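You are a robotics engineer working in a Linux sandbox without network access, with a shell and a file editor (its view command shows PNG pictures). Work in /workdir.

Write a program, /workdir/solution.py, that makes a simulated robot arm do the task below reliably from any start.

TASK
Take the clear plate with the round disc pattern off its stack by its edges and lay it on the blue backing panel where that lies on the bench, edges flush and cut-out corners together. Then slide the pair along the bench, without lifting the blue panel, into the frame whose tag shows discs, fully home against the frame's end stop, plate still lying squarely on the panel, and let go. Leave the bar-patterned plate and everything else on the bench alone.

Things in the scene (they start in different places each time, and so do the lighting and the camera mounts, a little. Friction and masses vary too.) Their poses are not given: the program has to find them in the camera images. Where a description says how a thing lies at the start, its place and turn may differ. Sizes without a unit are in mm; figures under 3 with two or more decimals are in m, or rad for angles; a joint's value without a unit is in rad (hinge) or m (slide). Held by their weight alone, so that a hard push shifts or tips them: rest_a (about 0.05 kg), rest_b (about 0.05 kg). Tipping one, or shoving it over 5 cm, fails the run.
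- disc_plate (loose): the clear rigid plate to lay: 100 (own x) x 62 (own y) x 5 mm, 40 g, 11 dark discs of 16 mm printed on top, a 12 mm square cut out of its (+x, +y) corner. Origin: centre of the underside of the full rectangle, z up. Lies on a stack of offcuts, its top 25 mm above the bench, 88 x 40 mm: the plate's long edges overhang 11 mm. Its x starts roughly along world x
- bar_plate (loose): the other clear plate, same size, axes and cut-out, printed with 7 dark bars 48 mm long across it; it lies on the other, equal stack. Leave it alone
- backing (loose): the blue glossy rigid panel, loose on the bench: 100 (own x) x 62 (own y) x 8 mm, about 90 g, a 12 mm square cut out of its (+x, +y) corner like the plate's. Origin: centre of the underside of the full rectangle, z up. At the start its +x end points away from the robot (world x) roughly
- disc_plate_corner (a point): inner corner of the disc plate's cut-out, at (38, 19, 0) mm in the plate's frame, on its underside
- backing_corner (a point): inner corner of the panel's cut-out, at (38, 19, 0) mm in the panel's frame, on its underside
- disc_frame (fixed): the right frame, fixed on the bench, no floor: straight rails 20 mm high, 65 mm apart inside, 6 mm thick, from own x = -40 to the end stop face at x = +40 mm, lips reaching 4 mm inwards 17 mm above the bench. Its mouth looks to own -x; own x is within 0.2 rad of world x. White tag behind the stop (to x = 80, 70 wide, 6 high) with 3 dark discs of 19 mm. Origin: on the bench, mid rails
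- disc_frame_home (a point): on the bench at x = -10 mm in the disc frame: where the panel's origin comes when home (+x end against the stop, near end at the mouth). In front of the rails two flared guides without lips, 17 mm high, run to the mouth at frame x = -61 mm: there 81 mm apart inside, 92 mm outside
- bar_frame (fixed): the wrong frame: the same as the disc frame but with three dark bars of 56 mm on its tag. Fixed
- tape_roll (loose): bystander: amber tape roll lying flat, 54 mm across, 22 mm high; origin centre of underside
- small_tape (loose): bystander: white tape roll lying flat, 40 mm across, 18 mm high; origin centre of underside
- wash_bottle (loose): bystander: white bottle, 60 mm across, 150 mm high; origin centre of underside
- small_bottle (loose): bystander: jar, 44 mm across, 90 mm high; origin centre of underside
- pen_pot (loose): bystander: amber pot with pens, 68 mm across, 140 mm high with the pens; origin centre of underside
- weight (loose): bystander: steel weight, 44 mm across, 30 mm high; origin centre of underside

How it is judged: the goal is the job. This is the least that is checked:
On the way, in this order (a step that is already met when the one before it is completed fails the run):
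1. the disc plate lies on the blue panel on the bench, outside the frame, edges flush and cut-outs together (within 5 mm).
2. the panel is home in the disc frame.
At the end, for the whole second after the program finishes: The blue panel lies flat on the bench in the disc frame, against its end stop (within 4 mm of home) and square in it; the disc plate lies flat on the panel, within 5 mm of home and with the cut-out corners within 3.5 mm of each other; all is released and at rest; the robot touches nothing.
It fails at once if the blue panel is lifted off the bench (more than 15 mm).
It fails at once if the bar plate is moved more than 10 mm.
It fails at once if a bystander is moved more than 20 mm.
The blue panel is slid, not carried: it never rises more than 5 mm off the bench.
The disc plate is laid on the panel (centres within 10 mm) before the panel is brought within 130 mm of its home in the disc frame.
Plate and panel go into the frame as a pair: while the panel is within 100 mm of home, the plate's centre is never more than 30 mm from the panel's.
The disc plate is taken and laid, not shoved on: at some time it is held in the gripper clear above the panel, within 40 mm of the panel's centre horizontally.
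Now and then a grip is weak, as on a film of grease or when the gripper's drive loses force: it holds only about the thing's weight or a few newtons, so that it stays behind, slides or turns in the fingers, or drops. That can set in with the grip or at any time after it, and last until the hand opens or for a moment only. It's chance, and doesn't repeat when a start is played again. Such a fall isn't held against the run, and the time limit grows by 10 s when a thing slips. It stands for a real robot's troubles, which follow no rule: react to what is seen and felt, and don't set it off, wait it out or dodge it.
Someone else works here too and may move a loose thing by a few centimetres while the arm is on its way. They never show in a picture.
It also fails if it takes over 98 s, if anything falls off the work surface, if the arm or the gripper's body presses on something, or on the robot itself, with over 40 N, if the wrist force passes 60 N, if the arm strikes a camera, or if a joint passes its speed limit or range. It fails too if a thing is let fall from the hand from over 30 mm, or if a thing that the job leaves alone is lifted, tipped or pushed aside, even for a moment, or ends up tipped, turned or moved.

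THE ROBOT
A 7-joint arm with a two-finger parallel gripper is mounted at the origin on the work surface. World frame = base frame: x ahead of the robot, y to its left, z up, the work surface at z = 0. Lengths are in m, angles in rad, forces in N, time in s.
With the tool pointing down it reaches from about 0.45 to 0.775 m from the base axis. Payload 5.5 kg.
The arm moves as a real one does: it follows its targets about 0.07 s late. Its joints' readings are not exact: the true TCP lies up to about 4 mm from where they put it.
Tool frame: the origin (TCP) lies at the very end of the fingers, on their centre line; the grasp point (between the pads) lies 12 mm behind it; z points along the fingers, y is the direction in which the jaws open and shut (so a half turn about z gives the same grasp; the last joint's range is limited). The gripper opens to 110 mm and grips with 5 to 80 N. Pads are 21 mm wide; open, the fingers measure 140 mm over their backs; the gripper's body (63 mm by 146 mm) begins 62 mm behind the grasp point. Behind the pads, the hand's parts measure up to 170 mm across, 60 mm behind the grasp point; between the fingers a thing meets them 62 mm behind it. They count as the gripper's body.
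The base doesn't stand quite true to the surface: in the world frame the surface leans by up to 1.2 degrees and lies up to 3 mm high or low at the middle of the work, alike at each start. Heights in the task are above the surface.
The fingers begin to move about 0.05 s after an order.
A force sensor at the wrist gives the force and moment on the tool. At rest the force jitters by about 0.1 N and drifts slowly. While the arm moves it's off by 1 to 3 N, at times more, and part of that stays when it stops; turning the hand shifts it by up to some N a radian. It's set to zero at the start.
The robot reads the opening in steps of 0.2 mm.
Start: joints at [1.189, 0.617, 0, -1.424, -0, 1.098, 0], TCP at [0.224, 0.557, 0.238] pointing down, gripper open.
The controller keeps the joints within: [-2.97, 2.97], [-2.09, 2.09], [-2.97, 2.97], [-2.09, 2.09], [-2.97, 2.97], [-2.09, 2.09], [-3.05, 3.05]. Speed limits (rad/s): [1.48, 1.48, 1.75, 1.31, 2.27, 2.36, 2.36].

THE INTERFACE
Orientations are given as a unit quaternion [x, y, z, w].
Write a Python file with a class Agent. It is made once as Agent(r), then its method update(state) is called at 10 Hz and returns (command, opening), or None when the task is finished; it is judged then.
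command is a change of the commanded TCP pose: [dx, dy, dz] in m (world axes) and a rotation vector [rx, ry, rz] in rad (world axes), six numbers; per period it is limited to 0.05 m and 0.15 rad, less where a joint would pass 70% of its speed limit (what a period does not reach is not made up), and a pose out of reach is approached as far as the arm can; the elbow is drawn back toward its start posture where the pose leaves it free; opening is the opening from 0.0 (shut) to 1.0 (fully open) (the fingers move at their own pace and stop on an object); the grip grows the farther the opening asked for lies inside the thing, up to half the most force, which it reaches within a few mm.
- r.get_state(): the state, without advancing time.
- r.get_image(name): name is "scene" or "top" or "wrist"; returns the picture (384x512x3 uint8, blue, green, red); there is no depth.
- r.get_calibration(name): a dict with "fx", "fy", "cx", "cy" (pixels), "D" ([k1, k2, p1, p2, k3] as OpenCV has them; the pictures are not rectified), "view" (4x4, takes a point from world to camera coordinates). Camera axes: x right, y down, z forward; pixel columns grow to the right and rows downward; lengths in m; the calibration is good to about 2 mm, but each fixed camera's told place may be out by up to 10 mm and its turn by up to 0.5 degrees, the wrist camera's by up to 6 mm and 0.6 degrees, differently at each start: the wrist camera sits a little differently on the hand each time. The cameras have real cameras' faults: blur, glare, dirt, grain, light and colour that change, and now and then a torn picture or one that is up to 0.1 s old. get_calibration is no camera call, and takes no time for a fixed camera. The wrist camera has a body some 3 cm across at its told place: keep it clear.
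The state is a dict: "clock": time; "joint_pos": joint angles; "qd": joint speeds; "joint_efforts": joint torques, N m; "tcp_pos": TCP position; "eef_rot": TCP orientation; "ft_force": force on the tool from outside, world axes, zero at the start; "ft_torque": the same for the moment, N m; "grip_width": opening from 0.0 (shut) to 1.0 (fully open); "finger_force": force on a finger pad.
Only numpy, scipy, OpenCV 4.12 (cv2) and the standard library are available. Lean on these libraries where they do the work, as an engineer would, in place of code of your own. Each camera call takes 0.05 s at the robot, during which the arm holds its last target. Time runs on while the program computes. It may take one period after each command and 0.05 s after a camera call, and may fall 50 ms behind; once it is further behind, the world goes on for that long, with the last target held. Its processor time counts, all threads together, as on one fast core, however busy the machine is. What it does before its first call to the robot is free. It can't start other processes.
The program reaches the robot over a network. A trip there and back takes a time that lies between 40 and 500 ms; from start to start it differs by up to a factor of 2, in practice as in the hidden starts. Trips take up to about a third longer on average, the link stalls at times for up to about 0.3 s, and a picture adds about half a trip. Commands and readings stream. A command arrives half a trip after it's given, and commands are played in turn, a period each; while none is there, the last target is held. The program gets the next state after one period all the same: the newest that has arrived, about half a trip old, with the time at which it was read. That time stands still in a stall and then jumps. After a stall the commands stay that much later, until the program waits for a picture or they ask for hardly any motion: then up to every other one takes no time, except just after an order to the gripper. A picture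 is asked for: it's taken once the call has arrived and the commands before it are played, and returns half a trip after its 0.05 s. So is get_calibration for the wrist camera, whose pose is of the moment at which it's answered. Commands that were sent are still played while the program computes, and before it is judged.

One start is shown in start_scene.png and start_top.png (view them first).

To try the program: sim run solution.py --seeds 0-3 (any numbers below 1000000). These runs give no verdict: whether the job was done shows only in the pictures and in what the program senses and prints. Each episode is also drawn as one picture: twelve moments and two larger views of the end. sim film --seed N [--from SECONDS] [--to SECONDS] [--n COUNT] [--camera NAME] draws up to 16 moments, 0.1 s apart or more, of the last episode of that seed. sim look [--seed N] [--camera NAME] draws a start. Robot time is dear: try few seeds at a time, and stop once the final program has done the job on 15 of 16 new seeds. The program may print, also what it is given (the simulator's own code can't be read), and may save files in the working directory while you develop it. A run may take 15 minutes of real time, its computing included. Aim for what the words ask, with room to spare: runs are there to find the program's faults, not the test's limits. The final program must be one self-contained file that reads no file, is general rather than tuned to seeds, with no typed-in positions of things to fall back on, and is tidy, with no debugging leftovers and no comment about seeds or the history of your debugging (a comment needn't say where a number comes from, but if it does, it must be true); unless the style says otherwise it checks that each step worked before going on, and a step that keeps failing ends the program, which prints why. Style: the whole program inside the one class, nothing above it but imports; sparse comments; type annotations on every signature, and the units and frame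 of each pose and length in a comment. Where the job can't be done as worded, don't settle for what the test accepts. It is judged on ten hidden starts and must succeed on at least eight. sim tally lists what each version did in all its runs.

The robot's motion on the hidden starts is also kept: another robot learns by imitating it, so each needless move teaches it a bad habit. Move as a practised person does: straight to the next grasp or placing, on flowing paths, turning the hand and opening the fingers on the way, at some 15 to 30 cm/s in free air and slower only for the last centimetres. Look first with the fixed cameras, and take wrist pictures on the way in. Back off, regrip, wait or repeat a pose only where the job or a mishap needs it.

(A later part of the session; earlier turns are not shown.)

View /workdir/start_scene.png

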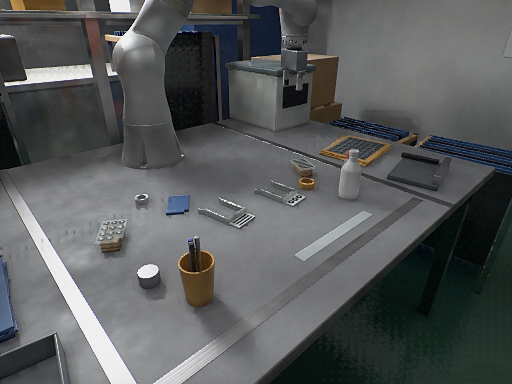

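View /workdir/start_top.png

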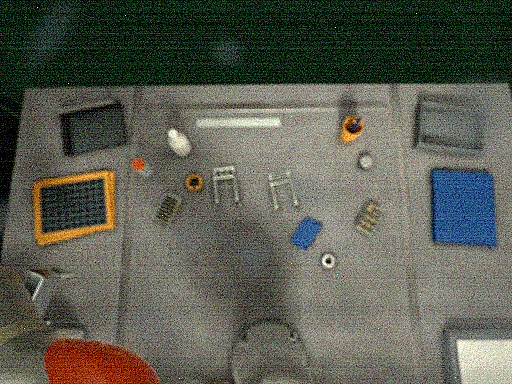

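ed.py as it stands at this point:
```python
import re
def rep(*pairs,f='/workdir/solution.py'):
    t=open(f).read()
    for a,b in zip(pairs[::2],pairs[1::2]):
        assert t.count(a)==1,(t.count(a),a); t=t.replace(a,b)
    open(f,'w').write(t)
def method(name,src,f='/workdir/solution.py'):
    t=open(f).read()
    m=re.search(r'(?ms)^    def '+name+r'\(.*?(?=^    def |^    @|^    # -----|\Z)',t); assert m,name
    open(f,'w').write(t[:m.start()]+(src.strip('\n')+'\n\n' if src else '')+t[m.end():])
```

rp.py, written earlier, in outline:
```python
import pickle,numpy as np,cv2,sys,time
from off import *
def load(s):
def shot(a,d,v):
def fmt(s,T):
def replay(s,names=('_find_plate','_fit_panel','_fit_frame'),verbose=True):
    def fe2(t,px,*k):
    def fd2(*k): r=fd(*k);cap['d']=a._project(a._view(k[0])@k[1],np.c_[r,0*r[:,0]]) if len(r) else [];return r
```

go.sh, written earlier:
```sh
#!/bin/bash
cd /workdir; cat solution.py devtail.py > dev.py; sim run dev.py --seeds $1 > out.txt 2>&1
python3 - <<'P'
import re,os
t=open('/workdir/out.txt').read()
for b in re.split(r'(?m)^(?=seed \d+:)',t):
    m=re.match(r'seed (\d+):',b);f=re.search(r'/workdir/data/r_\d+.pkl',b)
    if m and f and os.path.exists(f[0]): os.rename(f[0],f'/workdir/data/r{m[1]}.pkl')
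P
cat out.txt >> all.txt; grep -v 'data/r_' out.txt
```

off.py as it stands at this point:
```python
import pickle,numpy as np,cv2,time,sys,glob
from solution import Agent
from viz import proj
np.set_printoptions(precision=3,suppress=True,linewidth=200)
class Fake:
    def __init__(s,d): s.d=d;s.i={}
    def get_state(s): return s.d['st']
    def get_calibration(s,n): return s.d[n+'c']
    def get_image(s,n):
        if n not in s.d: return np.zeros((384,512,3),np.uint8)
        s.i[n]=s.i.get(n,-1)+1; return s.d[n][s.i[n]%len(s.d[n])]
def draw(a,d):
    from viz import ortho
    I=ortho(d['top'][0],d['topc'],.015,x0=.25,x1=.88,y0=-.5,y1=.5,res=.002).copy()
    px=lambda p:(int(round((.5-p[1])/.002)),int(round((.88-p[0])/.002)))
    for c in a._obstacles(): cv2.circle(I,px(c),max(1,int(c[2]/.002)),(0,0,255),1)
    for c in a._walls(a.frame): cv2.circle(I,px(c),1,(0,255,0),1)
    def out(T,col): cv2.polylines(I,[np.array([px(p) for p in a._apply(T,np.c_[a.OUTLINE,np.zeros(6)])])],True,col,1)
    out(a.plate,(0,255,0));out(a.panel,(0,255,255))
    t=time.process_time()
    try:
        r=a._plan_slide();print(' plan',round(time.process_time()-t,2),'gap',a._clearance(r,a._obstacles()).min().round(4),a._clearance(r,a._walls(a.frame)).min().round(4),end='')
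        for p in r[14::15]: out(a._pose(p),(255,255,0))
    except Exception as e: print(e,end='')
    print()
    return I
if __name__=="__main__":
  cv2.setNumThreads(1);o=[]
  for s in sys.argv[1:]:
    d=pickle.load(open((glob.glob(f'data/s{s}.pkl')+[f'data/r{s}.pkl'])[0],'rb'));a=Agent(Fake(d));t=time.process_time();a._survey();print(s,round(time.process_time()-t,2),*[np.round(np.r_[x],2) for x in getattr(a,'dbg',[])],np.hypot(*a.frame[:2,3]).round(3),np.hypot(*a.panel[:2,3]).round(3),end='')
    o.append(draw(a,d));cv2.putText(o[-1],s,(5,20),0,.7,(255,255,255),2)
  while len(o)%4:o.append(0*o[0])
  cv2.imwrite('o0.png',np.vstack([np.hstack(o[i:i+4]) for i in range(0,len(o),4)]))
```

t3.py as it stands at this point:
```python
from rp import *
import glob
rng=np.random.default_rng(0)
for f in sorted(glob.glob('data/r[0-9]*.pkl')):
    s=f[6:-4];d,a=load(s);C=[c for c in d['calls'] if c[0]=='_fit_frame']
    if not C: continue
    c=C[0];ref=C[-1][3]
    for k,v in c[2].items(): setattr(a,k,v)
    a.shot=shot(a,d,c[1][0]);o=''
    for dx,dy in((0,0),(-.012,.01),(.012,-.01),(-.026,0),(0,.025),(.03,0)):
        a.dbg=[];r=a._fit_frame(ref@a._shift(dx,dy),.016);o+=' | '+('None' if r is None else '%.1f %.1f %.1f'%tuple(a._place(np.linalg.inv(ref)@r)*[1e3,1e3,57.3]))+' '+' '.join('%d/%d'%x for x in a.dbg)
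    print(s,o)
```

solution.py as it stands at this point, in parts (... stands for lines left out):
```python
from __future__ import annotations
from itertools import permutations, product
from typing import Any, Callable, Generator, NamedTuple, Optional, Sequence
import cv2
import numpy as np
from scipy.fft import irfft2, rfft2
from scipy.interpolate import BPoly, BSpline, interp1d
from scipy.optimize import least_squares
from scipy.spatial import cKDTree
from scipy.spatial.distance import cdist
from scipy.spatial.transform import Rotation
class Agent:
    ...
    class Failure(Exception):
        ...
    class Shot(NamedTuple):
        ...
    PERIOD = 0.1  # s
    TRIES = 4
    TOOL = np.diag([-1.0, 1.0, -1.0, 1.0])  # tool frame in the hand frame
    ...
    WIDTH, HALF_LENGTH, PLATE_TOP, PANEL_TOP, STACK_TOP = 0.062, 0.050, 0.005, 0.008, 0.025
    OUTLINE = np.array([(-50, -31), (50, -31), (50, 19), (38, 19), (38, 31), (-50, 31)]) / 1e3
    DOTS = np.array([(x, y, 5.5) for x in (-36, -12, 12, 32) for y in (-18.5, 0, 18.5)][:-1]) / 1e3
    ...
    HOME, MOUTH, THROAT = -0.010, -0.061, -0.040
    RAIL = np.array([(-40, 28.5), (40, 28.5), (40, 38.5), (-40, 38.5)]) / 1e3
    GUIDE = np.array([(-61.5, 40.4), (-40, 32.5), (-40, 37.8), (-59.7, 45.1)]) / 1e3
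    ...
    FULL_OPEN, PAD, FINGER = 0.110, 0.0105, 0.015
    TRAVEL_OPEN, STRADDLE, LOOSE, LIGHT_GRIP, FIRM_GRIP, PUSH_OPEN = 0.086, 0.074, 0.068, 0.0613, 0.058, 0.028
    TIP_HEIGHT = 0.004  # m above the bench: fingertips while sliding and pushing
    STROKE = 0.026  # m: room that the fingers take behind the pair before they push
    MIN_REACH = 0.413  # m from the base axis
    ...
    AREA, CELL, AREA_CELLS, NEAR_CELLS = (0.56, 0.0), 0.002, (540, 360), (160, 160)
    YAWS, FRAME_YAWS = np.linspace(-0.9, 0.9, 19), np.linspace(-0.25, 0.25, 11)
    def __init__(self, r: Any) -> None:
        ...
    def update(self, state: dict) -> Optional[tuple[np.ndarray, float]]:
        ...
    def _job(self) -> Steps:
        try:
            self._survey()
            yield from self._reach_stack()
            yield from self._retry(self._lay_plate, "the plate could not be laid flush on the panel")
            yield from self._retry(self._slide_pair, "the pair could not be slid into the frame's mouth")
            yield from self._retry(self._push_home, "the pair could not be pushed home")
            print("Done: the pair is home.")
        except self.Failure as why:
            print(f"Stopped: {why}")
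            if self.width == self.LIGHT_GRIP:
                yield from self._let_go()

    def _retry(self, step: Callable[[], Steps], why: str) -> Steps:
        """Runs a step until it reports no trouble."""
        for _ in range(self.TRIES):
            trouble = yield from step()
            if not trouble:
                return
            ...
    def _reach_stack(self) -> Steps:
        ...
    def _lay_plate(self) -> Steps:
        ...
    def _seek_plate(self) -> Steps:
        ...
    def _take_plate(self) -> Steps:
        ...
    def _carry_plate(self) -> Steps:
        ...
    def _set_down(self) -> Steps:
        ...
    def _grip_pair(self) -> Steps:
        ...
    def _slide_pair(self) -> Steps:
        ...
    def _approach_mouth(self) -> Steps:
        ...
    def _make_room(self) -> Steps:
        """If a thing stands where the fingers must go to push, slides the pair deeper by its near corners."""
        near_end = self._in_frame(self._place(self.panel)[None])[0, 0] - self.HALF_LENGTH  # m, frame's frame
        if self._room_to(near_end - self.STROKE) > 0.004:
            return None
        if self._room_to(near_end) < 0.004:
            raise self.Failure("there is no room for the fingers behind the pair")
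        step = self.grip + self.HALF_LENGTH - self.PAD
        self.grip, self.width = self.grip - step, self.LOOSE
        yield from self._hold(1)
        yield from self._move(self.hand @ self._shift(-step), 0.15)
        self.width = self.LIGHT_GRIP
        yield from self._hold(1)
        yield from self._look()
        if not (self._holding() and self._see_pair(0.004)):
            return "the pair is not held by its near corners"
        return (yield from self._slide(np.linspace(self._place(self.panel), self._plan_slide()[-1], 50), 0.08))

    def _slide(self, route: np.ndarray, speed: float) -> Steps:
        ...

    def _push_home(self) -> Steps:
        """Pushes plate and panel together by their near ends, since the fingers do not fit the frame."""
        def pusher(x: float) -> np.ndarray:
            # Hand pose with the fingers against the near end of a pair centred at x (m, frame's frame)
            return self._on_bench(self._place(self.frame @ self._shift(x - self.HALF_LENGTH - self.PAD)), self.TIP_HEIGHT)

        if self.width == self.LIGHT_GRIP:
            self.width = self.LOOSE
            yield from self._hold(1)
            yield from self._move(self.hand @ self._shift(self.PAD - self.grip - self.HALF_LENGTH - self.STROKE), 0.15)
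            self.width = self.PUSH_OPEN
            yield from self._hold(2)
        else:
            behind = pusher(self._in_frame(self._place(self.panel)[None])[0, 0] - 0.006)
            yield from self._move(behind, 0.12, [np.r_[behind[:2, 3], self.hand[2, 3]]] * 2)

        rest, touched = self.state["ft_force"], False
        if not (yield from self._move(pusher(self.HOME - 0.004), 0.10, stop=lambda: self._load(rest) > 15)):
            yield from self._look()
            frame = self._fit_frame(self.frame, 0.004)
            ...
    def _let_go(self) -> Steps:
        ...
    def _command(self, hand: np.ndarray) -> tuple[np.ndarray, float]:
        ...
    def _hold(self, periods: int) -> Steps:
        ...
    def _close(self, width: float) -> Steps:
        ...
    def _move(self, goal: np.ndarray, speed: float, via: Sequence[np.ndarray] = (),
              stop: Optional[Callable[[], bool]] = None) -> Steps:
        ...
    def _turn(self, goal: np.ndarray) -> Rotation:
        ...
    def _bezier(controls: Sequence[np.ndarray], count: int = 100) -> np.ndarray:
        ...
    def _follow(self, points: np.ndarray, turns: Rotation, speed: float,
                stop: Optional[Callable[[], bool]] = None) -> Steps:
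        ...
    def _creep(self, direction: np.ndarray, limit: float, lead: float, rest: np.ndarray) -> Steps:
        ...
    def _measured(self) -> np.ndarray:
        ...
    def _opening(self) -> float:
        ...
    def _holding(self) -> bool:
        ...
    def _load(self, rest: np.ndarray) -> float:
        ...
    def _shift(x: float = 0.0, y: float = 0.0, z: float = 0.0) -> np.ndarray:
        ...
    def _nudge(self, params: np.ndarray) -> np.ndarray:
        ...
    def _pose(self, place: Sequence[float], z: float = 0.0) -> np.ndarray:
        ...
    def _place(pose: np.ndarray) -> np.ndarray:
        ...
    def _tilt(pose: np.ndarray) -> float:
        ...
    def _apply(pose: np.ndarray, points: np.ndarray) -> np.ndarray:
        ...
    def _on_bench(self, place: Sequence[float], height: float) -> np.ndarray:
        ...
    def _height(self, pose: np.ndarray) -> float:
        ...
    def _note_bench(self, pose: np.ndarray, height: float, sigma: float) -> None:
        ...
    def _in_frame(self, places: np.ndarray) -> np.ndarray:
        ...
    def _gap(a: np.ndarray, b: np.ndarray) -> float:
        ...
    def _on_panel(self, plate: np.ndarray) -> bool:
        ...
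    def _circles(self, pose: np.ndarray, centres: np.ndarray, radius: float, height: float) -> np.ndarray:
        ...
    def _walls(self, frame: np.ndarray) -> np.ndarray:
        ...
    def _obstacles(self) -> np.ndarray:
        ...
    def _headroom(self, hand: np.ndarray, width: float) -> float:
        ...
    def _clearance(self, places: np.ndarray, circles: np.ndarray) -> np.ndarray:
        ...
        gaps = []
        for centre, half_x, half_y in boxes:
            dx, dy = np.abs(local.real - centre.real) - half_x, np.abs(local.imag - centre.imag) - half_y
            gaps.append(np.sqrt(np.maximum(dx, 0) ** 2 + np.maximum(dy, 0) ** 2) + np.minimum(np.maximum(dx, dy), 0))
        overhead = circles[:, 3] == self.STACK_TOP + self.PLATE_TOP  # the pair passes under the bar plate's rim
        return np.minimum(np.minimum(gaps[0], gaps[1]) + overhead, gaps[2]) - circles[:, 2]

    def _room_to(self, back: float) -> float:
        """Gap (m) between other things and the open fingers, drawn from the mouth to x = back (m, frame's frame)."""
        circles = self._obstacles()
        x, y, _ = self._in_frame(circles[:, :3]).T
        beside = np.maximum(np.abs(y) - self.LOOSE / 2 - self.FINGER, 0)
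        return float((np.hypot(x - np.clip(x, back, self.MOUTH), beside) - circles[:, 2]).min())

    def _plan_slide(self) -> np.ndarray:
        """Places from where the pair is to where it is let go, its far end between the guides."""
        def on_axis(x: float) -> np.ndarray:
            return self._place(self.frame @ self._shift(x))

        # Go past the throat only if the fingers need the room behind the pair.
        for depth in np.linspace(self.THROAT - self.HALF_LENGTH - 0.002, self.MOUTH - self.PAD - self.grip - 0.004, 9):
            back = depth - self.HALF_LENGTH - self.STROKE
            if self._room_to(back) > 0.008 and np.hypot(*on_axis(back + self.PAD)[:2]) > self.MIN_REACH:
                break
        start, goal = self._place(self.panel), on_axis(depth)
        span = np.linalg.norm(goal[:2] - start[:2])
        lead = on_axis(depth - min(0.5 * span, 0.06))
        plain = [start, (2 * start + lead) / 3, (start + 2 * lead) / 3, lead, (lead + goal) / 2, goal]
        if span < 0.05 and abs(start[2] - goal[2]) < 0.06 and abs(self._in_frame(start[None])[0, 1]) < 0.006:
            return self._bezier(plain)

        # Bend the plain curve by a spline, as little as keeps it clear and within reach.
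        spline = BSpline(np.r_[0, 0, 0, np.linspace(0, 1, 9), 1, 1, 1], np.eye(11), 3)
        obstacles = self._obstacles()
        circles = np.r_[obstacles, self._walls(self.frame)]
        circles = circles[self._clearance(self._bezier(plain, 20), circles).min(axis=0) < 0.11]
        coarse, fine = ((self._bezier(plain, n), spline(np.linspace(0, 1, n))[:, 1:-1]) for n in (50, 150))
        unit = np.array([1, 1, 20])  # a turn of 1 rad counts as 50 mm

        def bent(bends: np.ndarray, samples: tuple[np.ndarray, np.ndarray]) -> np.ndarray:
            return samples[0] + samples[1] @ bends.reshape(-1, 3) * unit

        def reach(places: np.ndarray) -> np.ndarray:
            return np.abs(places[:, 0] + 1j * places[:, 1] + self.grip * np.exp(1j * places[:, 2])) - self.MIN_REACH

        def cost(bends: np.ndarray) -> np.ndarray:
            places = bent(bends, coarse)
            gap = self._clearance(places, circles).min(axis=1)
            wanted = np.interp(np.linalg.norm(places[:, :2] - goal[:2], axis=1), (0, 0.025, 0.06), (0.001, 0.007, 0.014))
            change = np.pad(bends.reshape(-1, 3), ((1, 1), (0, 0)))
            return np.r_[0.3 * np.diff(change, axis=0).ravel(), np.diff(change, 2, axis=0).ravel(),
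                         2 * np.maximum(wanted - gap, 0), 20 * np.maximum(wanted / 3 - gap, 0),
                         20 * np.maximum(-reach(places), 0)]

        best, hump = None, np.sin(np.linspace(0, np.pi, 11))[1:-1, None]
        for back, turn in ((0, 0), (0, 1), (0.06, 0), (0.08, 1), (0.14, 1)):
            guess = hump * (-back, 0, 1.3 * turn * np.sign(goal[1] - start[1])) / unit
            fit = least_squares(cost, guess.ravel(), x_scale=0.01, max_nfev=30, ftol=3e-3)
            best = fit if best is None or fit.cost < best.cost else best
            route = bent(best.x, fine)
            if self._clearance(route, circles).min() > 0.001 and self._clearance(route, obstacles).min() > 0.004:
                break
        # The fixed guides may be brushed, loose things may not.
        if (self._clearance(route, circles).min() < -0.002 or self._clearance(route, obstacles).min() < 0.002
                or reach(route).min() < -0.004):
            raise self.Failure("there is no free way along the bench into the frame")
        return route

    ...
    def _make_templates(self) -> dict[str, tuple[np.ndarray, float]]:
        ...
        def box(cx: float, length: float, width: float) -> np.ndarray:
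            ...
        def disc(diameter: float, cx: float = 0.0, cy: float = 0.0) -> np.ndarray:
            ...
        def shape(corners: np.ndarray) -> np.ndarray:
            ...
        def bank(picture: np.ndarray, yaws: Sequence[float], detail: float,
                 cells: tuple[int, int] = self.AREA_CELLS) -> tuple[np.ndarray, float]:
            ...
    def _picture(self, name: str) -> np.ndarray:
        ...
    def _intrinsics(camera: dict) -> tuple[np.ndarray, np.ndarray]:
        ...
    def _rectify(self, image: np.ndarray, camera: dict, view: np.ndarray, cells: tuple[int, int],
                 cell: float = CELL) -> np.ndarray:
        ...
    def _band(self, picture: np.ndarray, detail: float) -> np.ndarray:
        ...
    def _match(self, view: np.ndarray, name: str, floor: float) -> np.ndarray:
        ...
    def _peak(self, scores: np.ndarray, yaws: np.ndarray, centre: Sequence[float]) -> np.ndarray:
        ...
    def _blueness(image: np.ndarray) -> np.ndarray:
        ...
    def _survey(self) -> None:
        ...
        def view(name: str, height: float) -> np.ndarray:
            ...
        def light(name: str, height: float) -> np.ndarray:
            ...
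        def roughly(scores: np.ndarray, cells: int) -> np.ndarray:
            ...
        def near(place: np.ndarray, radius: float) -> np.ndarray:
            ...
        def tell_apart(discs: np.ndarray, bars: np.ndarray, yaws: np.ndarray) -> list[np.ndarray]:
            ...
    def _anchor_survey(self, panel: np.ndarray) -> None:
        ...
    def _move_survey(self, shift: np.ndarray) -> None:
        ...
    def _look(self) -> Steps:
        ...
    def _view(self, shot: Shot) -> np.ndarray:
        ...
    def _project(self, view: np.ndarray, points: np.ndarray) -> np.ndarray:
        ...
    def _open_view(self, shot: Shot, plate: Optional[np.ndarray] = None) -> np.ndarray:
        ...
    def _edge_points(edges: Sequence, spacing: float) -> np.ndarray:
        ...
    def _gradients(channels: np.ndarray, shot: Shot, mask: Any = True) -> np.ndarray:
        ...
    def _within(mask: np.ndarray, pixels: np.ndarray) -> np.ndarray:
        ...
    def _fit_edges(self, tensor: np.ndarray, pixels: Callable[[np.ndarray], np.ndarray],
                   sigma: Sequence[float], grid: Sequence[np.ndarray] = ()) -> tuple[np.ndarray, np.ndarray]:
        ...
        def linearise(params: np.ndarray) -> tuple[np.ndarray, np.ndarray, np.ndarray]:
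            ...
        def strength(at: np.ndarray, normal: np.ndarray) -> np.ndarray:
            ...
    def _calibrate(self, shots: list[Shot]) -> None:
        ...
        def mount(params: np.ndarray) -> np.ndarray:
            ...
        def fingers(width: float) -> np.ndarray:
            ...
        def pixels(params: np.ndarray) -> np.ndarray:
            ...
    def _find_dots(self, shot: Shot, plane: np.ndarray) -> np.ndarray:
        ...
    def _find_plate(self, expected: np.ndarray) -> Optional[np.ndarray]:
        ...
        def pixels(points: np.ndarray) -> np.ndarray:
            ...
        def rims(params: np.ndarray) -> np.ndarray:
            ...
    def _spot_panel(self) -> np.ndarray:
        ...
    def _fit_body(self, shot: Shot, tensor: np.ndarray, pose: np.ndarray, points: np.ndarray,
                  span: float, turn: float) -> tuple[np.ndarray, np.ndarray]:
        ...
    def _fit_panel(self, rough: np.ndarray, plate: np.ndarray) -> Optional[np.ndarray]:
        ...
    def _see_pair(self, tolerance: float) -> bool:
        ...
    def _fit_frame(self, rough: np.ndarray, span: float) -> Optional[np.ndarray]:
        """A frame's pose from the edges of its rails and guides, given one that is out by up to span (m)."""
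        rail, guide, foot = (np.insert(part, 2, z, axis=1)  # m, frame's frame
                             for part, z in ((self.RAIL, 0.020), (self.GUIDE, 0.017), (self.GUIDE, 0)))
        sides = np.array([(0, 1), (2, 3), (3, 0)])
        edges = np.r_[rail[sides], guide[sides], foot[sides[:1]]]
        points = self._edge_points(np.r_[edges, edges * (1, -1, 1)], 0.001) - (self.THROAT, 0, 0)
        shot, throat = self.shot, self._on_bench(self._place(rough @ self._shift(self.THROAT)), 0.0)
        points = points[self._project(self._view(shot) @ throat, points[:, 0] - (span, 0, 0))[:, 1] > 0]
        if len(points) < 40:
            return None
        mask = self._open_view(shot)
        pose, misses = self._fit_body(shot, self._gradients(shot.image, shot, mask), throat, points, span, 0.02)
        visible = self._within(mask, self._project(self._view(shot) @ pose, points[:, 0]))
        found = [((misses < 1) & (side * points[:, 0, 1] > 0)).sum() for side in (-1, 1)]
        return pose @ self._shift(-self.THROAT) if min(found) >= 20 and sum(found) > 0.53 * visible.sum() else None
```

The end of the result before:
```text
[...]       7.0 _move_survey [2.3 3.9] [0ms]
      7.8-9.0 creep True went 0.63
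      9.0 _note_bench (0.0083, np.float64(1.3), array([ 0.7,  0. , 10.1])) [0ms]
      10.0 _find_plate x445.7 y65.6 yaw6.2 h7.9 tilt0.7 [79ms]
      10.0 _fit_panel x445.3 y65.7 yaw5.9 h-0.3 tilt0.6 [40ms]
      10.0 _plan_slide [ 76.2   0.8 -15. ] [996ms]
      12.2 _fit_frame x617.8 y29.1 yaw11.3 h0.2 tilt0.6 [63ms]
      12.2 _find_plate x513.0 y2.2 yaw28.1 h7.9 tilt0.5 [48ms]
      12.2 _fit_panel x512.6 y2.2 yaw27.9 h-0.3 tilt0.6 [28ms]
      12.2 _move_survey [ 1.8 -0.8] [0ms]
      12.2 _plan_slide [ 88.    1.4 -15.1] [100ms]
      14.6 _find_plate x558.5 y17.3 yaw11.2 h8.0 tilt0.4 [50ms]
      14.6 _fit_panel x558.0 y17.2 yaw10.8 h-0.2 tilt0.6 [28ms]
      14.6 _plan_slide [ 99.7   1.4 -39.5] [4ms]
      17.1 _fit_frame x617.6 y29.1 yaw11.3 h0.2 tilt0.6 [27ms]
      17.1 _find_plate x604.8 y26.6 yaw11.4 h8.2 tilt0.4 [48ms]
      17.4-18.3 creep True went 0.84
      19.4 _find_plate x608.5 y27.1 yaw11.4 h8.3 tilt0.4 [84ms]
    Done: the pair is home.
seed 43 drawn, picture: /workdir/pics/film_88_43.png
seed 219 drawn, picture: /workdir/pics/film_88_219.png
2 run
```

```bash
cd /workdir && cp solution.py sol_v18.py && python3 - <<'EOF'
from ed import rep
rep('''        for depth in np.linspace(self.THROAT - self.HALF_LENGTH - 0.002, self.MOUTH - self.PAD - self.grip - 0.004, 9):
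''','''        throat = self.THROAT - self.HALF_LENGTH - 0.002  # m, frame's frame, as is depth
        for depth in np.linspace(throat, self.MOUTH - self.PAD - self.grip - 0.004, 9):
''',
'''min(0.5 * span, 0.06))''','''min(0.5 * span, 0.06 + depth - throat))''',
'''            wanted = np.interp(np.linalg.norm(places[:, :2] - goal[:2], axis=1), (0, 0.025, 0.06), (0.001, 0.007, 0.014))
''','''            to_throat = np.linalg.norm(places[:, :2] - goal[:2], axis=1) - (depth - throat)
            wanted = np.interp(to_throat, (0, 0.025, 0.06), (0.001, 0.007, 0.014))
''')
EOF
cat > t6.py <<'EOF'
from off import *
import sol_v18,solution
cv2.setNumThreads(1)
for s,force in [(219,1),(43,1),(0,1),(2,1),(102,0),(35,0),(16,0),(4,0),(200,0),(203,0)]:
  d=pickle.load(open(f'data/r{s}.pkl','rb'));o=f'{s}'
  for M in(sol_v18,solution):
    a=M.Agent(Fake(d));a._survey()
    if force: a._room_to=lambda b:b+.121
    t=time.process_time()
    try:
        r=a._plan_slide();f=a._in_frame(r);k=np.argmax(f[:,0]>-.118)
        o+=f' | {time.process_time()-t:.2f}s depth {f[-1,0]*1e3:.0f} yaw0 {np.degrees(f[0,2]):.0f} yaw at mouth {np.degrees(f[k,2]):.0f} gaps {a._clearance(r,a._obstacles()).min()*1e3:.1f} {a._clearance(r,a._walls(a.frame)).min()*1e3:.1f}'
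    except Exception as e: o+=' | blocked'
  print(o)
EOF
python3 t6.py; awk 'length>125{print FNR": "length}' solution.py
```

```text
219 | 1.65s depth -60 yaw0 24 yaw at mouth 24 gaps 30.0 0.7 | 0.09s depth -60 yaw0 24 yaw at mouth 24 gaps 23.7 1.3
43 | 0.87s depth -60 yaw0 -5 yaw at mouth 16 gaps 77.6 0.8 | 0.02s depth -60 yaw0 -5 yaw at mouth -1 gaps 99.6 1.2
0 | 2.02s depth -60 yaw0 -19 yaw at mouth 24 gaps 36.8 0.8 | 2.16s depth -60 yaw0 -19 yaw at mouth -3 gaps 36.8 0.7
2 | 1.49s depth -60 yaw0 2 yaw at mouth 23 gaps 54.7 0.7 | 0.03s depth -60 yaw0 2 yaw at mouth 0 gaps 66.6 1.2
102 | 0.22s depth -80 yaw0 8 yaw at mouth 8 gaps 12.0 1.5 | 0.21s depth -80 yaw0 8 yaw at mouth 8 gaps 11.6 1.5
35 | 0.38s depth -80 yaw0 2 yaw at mouth 2 gaps 73.9 1.5 | 0.50s depth -80 yaw0 2 yaw at mouth 2 gaps 73.9 1.5
16 | 0.71s depth -88 yaw0 -7 yaw at mouth -7 gaps 13.3 1.2 | 0.72s depth -88 yaw0 -7 yaw at mouth -7 gaps 13.1 1.1
4 | 0.04s depth -92 yaw0 23 yaw at mouth 0 gaps 25.6 2.4 | 0.04s depth -92 yaw0 23 yaw at mouth 0 gaps 25.6 2.4
200 | blocked | blocked
203 | blocked | blocked
```

```bash
cd /workdir && sim run solution.py --seeds 220-227 2>&1 | tee final5.txt | grep -v drawn; sim tally | tail -1
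```

```text
seed 220: ran (21.47 s, 0.45 s of it while the program computed)
  peaks (forces smoothed over 0.04 s; joint_speed as a share of its limit): {'wrist_N': 16.39, 'joint_speed': 0.37}
  printed:
    Done: the pair is home.
seed 221: ran (18.37 s, 0.45 s of it while the program computed)
  peaks (forces smoothed over 0.04 s; joint_speed as a share of its limit): {'wrist_N': 16.69, 'joint_speed': 0.46}; upsets: ['backing was moved 17 mm at 5.0 s']
  printed:
    Done: the pair is home.
seed 222: ran (21.62 s, 0.69 s of it while the program computed)
  peaks (forces smoothed over 0.04 s; joint_speed as a share of its limit): {'wrist_N': 13.72, 'joint_speed': 0.42}; upsets: ['backing was moved 31 mm at 8.2 s']
  printed:
    Done: the pair is home.
seed 223: ran (20.72 s, 0.72 s of it while the program computed)
  peaks (forces smoothed over 0.04 s; joint_speed as a share of its limit): {'wrist_N': 20.73, 'joint_speed': 0.59}; upsets: ['backing was moved 23 mm at 4.9 s']
  printed:
    Done: the pair is home.
seed 224: ran (23.02 s, 0.83 s of it while the program computed)
  peaks (forces smoothed over 0.04 s; joint_speed as a share of its limit): {'wrist_N': 21.94, 'joint_speed': 0.33}
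  printed:
    18.7 s: frame and pair are not seen at the mouth
    Stopped: there is no room for the fingers behind the pair
seed 225: ran (18.76 s, 0.85 s of it while the program computed)
  peaks (forces smoothed over 0.04 s; joint_speed as a share of its limit): {'wrist_N': 19.38, 'joint_speed': 0.37}; upsets: ['backing was moved 20 mm at 3.8 s']
  printed:
    Done: the pair is home.
seed 226: ran (14.63 s, 1.93 s of it while the program computed)
  peaks (forces smoothed over 0.04 s; joint_speed as a share of its limit): {'wrist_N': 17.7, 'joint_speed': 0.34}; upsets: ['backing was moved 32 mm at 7.1 s']
  printed:
    Stopped: there is no free way along the bench into the frame
seed 227: ran (21.8 s, 0.78 s of it while the program computed)
  peaks (forces smoothed over 0.04 s; joint_speed as a share of its limit): {'wrist_N': 21.51, 'joint_speed': 0.4}; upsets: ['backing was moved 24 mm at 4.5 s']
  printed:
    Done: the pair is home.
8 run
version 19, solution.py as it stands: 8 runs, on seeds 220-227; peak wrist force 22 N, highest fall 0 mm, largest shift of a thing to be left alone 0 mm
```

```bash
cd /workdir && ./go.sh 224,226; python3 off.py 224 226; python3 -c "
import cv2;i=cv2.imread('o0.png')[:,:1000];cv2.imwrite('o1.png',cv2.resize(i,None,fx=2,fy=2,interpolation=cv2.INTER_CUBIC))"; python3 rp.py 224 >/dev/null
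```

View /workdir/o1.png

View /workdir/o0.png

```text
seed 224: ran (22.86 s, 0.78 s of it while the program computed)
  peaks (forces smoothed over 0.04 s; joint_speed as a share of its limit): {'wrist_N': 20.39, 'joint_speed': 0.33}
  printed:
      0.0 _survey ['x518.2 y-271.8 yaw-34.6 h25.0 tilt0.6', 'x517.4 y-84.3 yaw-11.0 h0.0 tilt0.6', 'x652.8 y156.9 yaw-2.6 h0.0 tilt0.6'] [2299ms]
      5.9 _calibrate [4.8 3.9 2.4] [116ms]
      5.9 _find_plate x519.7 y-285.4 yaw-34.8 h26.1 tilt0.2 [98ms]
      5.9 _move_survey [  1.4 -13.6] [0ms]
      5.9 _note_bench (0.025, np.float64(-1.8), array([ 1. , -0. ,  9.9])) [0ms]
      8.9 _find_plate x496.8 y-93.6 yaw-10.9 h35.2 tilt0.4 [83ms]
      8.9 _spot_panel x524.3 y-92.4 yaw-10.9 h0.0 tilt0.6 [16ms]
      8.9 _fit_panel x523.5 y-92.0 yaw-11.0 h-0.0 tilt0.6 [68ms]
      8.9 _move_survey [4.6 5.9] [0ms]
      9.6-10.9 creep True went 1.08
      10.9 _note_bench (0.0083, np.float64(-0.4), array([ 0.6, -0. ,  9.5])) [0ms]
      11.9 _find_plate x523.6 y-92.0 yaw-11.1 h8.0 tilt0.5 [93ms]
      11.9 _fit_panel x523.7 y-91.8 yaw-10.9 h-0.1 tilt0.5 [52ms]
      11.9 _plan_slide [ 8.9  1.7 15. ] [44ms]
      14.1 _fit_frame None [153ms]
      14.1 _fit_frame None [103ms]
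      14.9 _fit_frame None [78ms]
      14.9 _fit_frame None [105ms]
      15.6 _fit_frame None [126ms]
      15.6 _fit_frame None [111ms]
      17.0 _spot_panel x556.1 y153.1 yaw-2.7 h0.0 tilt0.5 [15ms]
      17.0 _find_plate x554.7 y153.4 yaw-2.6 h8.1 tilt0.5 [104ms]
      17.0 _fit_panel x554.0 y153.6 yaw-2.4 h-0.1 tilt0.5 [56ms]
      18.5 _find_plate x554.3 y153.3 yaw-2.6 h7.9 tilt0.7 [89ms]
      18.5 _fit_panel x554.3 y153.7 yaw-2.6 h-0.0 tilt0.5 [56ms]
    18.5 s: frame and pair are not seen at the mouth
      18.5 _plan_slide [11.   1.7 15. ] [4ms]
      18.8 _fit_frame None [90ms]
      18.8 _fit_frame None [87ms]
      19.5 _fit_frame x664.6 y151.2 yaw-2.3 h0.0 tilt0.5 [113ms]
      19.5 _find_plate x560.5 y153.6 yaw-2.5 h8.1 tilt0.7 [72ms]
      19.5 _fit_panel x560.3 y153.8 yaw-2.4 h-0.1 tilt0.5 [50ms]
      19.5 _move_survey [5.7 2. ] [0ms]
      19.5 _plan_slide [12.8  1.8 15.3] [8ms]
    Stopped: there is no room for the fingers behind the pair
seed 226: ran (13.82 s, 1.19 s of it while the program computed)
  peaks (forces smoothed over 0.04 s; joint_speed as a share of its limit): {'wrist_N': 16.72, 'joint_speed': 0.34}; upsets: ['backing was moved 32 mm at 6.2 s']
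  printed:
      0.0 _survey ['x544.5 y185.2 yaw-9.2 h25.0 tilt0.6', 'x529.1 y-117.4 yaw-15.3 h0.0 tilt0.6', 'x667.3 y203.2 yaw10.7 h0.0 tilt0.6'] [2103ms]
      4.4 _calibrate [ 4.3 -0.4  4.1] [115ms]
      4.4 _find_plate x534.9 y185.1 yaw-9.4 h25.3 tilt0.7 [95ms]
      4.4 _move_survey [-9.6 -0.1] [0ms]
      4.4 _note_bench (0.025, np.float64(2.2), array([ 0.3, -0. , 10. ])) [0ms]
      7.8 _find_plate x498.2 y-111.7 yaw-15.3 h35.5 tilt0.7 [73ms]
      7.8 _spot_panel x504.2 y-142.1 yaw-14.7 h0.0 tilt0.6 [15ms]
      7.8 _fit_panel x502.0 y-141.3 yaw-15.3 h0.0 tilt0.6 [56ms]
      8.6-9.3 creep True went 0.19
      9.3 _note_bench (0.0083, np.float64(-0.7), array([ 0.6, -0.1,  9.6])) [0ms]
      10.4 _find_plate x502.0 y-141.4 yaw-15.3 h7.9 tilt0.5 [91ms]
      10.4 _fit_panel x502.9 y-141.3 yaw-15.6 h-0.3 tilt0.5 [50ms]
    Stopped: there is no free way along the bench into the frame
seed 224 drawn, picture: /workdir/pics/film_98_224.png
seed 226 drawn, picture: /workdir/pics/film_98_226.png
2 run
224 2.1 0.671 0.524 plan 2.32 gap 0.0052 0.0002
226 2.12 0.698 0.542there is no free way along the bench into the frame
```

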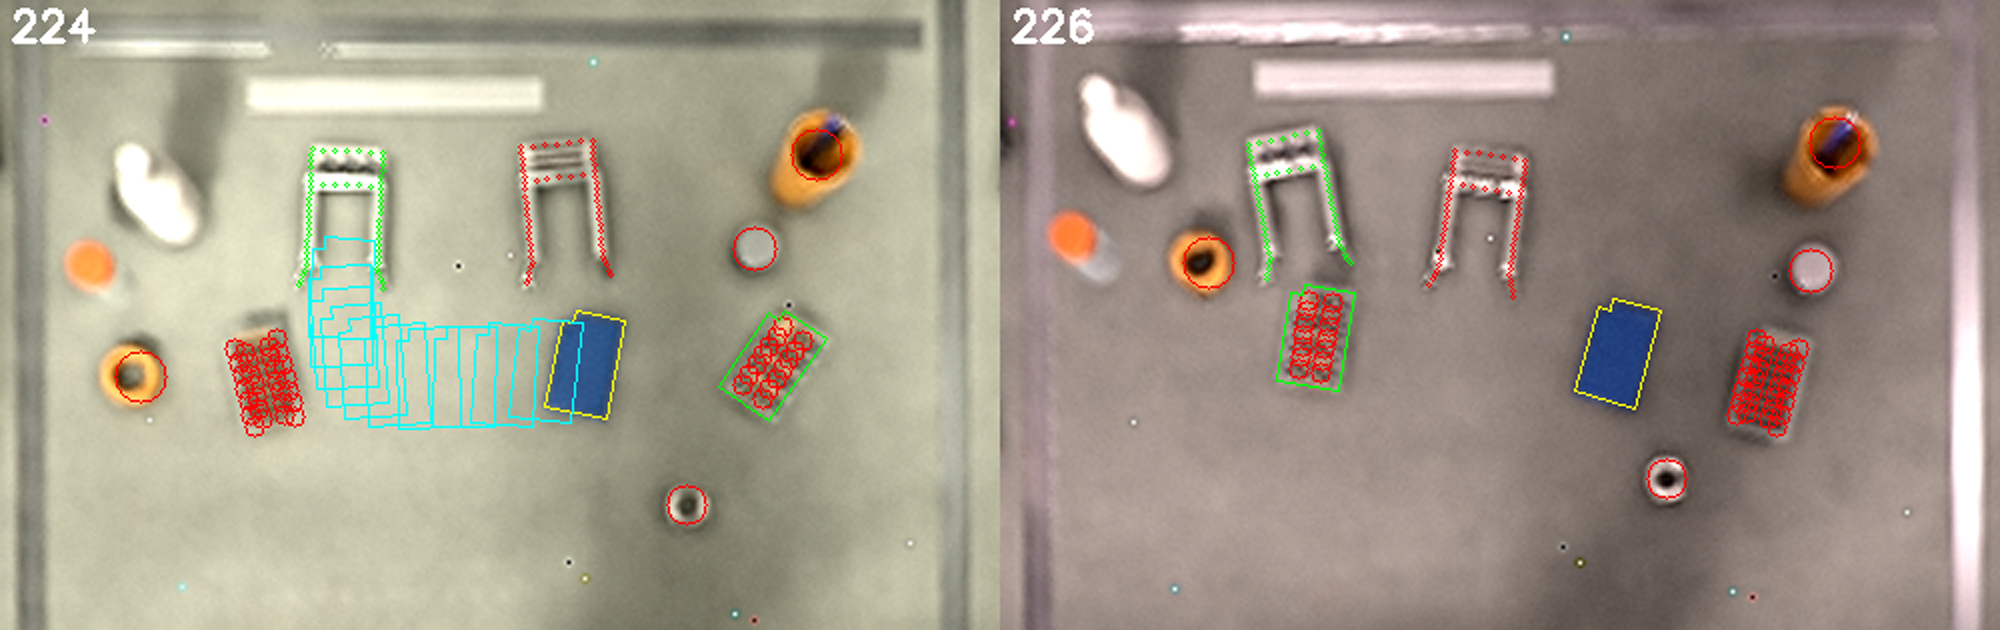

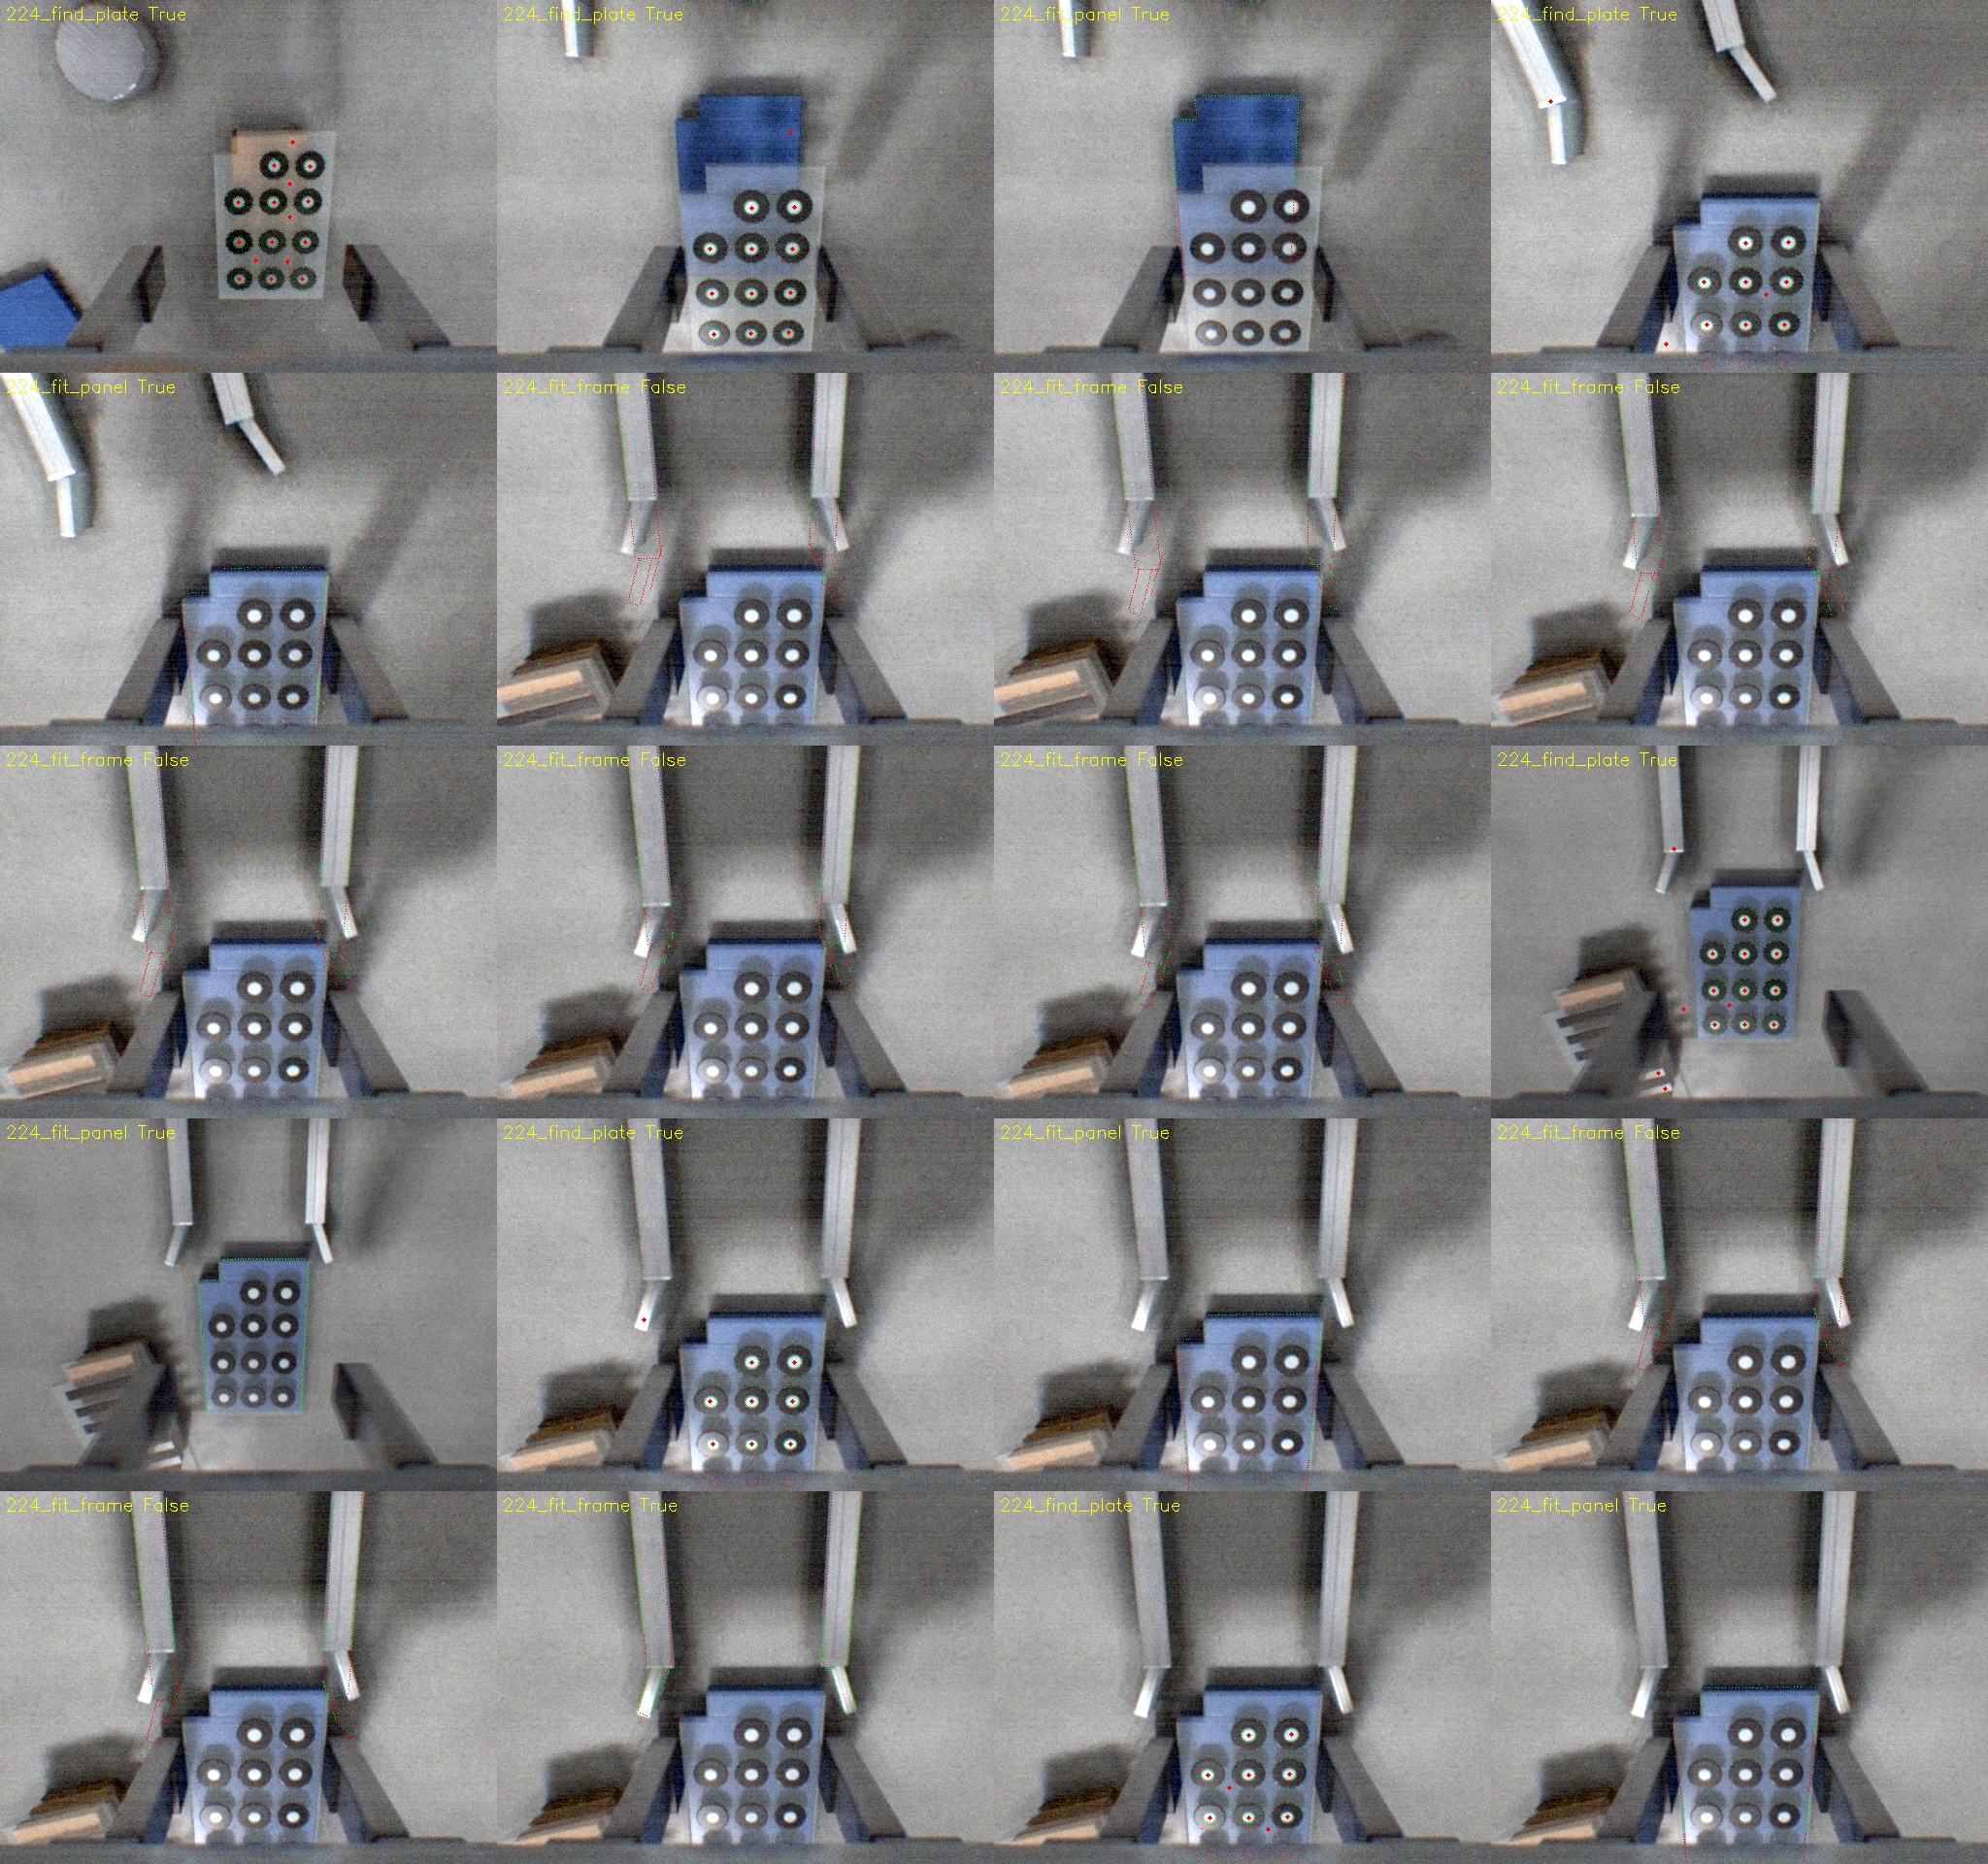

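```bash
cd /workdir && cp solution.py sol_v19.py && python3 - <<'EOF'
from ed import rep,method
rep('''        if self._room_to(near_end - self.STROKE) > 0.004:''','''        if self._room_to(near_end - self.STROKE, self.PUSH_OPEN) > 0.004:''',
'self._room_to(near_end) < 0.004','self._room_to(near_end, self.LOOSE) < 0.004',
'self._room_to(back) > 0.008','self._room_to(back, self.LOOSE) > 0.008',
'''    def _room_to(self, back: float) -> float:
        """Gap (m) between other things and the open fingers, drawn from the mouth to x = back (m, frame's frame)."""
''','''    def _room_to(self, back: float, width: float) -> float:
        """Gap (m) round the fingers, opened to width (m), between the mouth and x = back (m, frame's frame)."""
''',
'np.abs(y) - self.LOOSE / 2 - self.FINGER','np.abs(y) - width / 2 - self.FINGER',
'''        if self.width == self.LIGHT_GRIP:
            self.width = self.LOOSE
            yield from self._hold(1)
            yield from self._move(self.hand @ self._shift(self.PAD - self.grip - self.HALF_LENGTH - self.STROKE), 0.15)
            self.width = self.PUSH_OPEN
            yield from self._hold(2)
        else:
            behind = pusher(self._in_frame(self._place(self.panel)[None])[0, 0] - 0.006)
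''','''        depth = self._in_frame(self._place(self.panel)[None])[0, 0]  # m, frame's frame
        if self.width == self.LIGHT_GRIP:
            # Draw back along the pair's sides or, if a thing stands beside it, go over the top.
            free = self._room_to(depth - self.HALF_LENGTH - self.STROKE, self.LOOSE) > 0.006
            away = self._shift(self.PAD - self.grip - self.HALF_LENGTH - self.STROKE) if free else self._shift(z=0.018)
            self.width = self.LOOSE
            yield from self._hold(1)
            yield from self._move(self.hand @ away, 0.15)
            self.width = self.PUSH_OPEN
            yield from self._hold(2)
        if self._height(self.hand) > self.PANEL_TOP + self.PLATE_TOP:
            behind = pusher(depth - 0.006)
''',
'''        points = points[self._project(self._view(shot) @ throat, points[:, 0] - (span, 0, 0))[:, 1] > 0]
''','''        points = points[self._project(self._view(shot) @ throat, points[:, 0] - (span, 0, 0))[:, 1] > 0]
        if span > 0.005:  # rails that run out of the picture would draw a wide search along themselves
            points = points[points[:, 0, 0] < 0.020]
''')
EOF
cat > t7.py <<'EOF'
from rp import *
import sol_v19
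cv2.setNumThreads(1);tot=np.zeros((2,4),int)
for f in sorted(glob.glob('data/r[0-9]*.pkl')):
    s=f[6:-4];d,a=load(s);b=sol_v19.Agent(a.r);b.wrist=a.wrist
    C=[c for c in d['calls'] if c[0]=='_fit_frame'];G=[c[3] for c in C if c[3] is not None]
    if not G: continue
    ref=G[-1];seen=set()
    for c in C:
        if c[1][-1]<.005 or c[1][0][1] in seen: continue
        seen.add(c[1][0][1]);o=''
        for m,g in enumerate((b,a)):
            for k,v in c[2].items(): setattr(g,k,v)
            g.shot=shot(g,d,c[1][0]);o+=' ||'
            for n,(dx,dy) in enumerate(((0,0),(-.008,.01),(.008,-.01),(-.026,0),(0,.025),(.03,0))):
                r=g._fit_frame(ref@a._shift(dx,dy)@a._pose((0,0,.01)),.016)
                e=None if r is None else a._place(np.linalg.inv(ref)@r)*[1e3,1e3,57.3]
                o+=' -' if r is None else ' (%.1f %.1f %.1f)'%tuple(e) if n==0 or np.abs(e).max()>2 else ' ok'
        print(s,o)
EOF
python3 t7.py
```

```text
0  || (0.4 -0.1 -0.1) ok ok - - - || (0.4 -0.1 -0.1) ok ok - - -
1  || (-0.2 0.1 -0.0) ok ok - - - || (-0.2 0.1 -0.0) ok ok - - -
10  || (0.4 0.3 0.1) ok ok - - - || (0.4 0.3 0.1) ok ok - - -
100  || (0.4 0.1 -0.2) ok ok - - - || (0.4 0.1 -0.2) ok ok - - -
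101  || (0.2 0.3 -0.1) ok ok - - - || (0.2 0.3 -0.1) ok ok - - -
102  || (0.1 0.2 -0.0) ok ok - - - || (0.1 0.2 -0.0) ok ok - - -
103  || (0.1 0.0 0.0) ok ok - - - || (0.1 0.0 0.0) ok ok - - -
11  || (0.3 0.4 0.3) ok ok - - - || (0.3 0.4 0.3) ok ok - - -
16  || (0.1 0.1 0.2) ok ok - - - || (0.1 0.1 0.2) ok ok - - -
2  || (0.3 0.2 0.2) ok ok - - - || (0.3 0.2 0.2) ok ok - - -
219  || (0.4 -0.1 -0.0) ok ok - - - || (0.4 -0.2 -0.1) ok ok - - -
224  || (-0.1 0.3 0.1) - ok - - - || (-0.1 0.3 0.1) ok ok - - -
224  || - - ok - - - || (-0.2 0.2 0.2) ok ok - - -
224  || - - ok - - - || (-0.1 -0.0 0.0) ok ok - - -
224  || - - ok - - - || (-0.0 -0.1 -0.0) ok ok - - -
224  || (-0.0 0.0 0.0) ok ok - - - || (-0.0 -0.1 -0.1) ok ok - - -
28  || (0.2 0.0 -0.3) ok ok - - - || (0.2 0.0 -0.3) ok ok - - -
28  || (0.3 -0.0 -0.3) ok ok - - - || (0.3 -0.0 -0.3) ok ok - - -
3  || (0.5 0.6 0.4) ok ok - - - || (0.5 0.6 0.4) ok ok - - -
35  || (0.2 0.1 -0.0) ok ok - - - || (0.2 0.1 0.0) ok ok - - -
4  || (1.5 0.5 0.5) ok ok - - - || (1.5 0.5 0.5) ok ok - - -
4  || (1.5 0.5 0.4) ok ok - - - || (1.5 0.5 0.4) ok ok - - -
4  || (1.5 0.5 0.5) ok ok - - - || (1.5 0.5 0.5) ok ok - - -
4  || (1.7 0.4 0.3) ok ok - - - || (1.7 0.4 0.3) ok ok - - -
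43  || (0.2 0.0 -0.0) ok ok - - - || (0.2 0.0 0.0) ok ok - - -
5  || (0.5 -0.2 0.2) ok ok - - - || (0.5 -0.2 0.2) ok ok - - -
7  || (0.0 0.0 0.0) ok ok (-10.7 0.0 -0.1) (2.8 9.9 0.0) (14.7 -0.0 -0.1) || (0.0 0.1 0.2) ok ok - - (17.3 -0.5 -1.0)
8  || (0.2 0.0 -0.0) ok ok - - - || (0.2 0.0 -0.0) ok ok - - -
9  || (0.4 0.3 0.4) ok ok - - - || (0.4 0.3 0.4) ok ok - - -
9  || (0.6 -0.0 0.1) ok ok - - - || (0.6 -0.0 0.1) ok ok - - -
```

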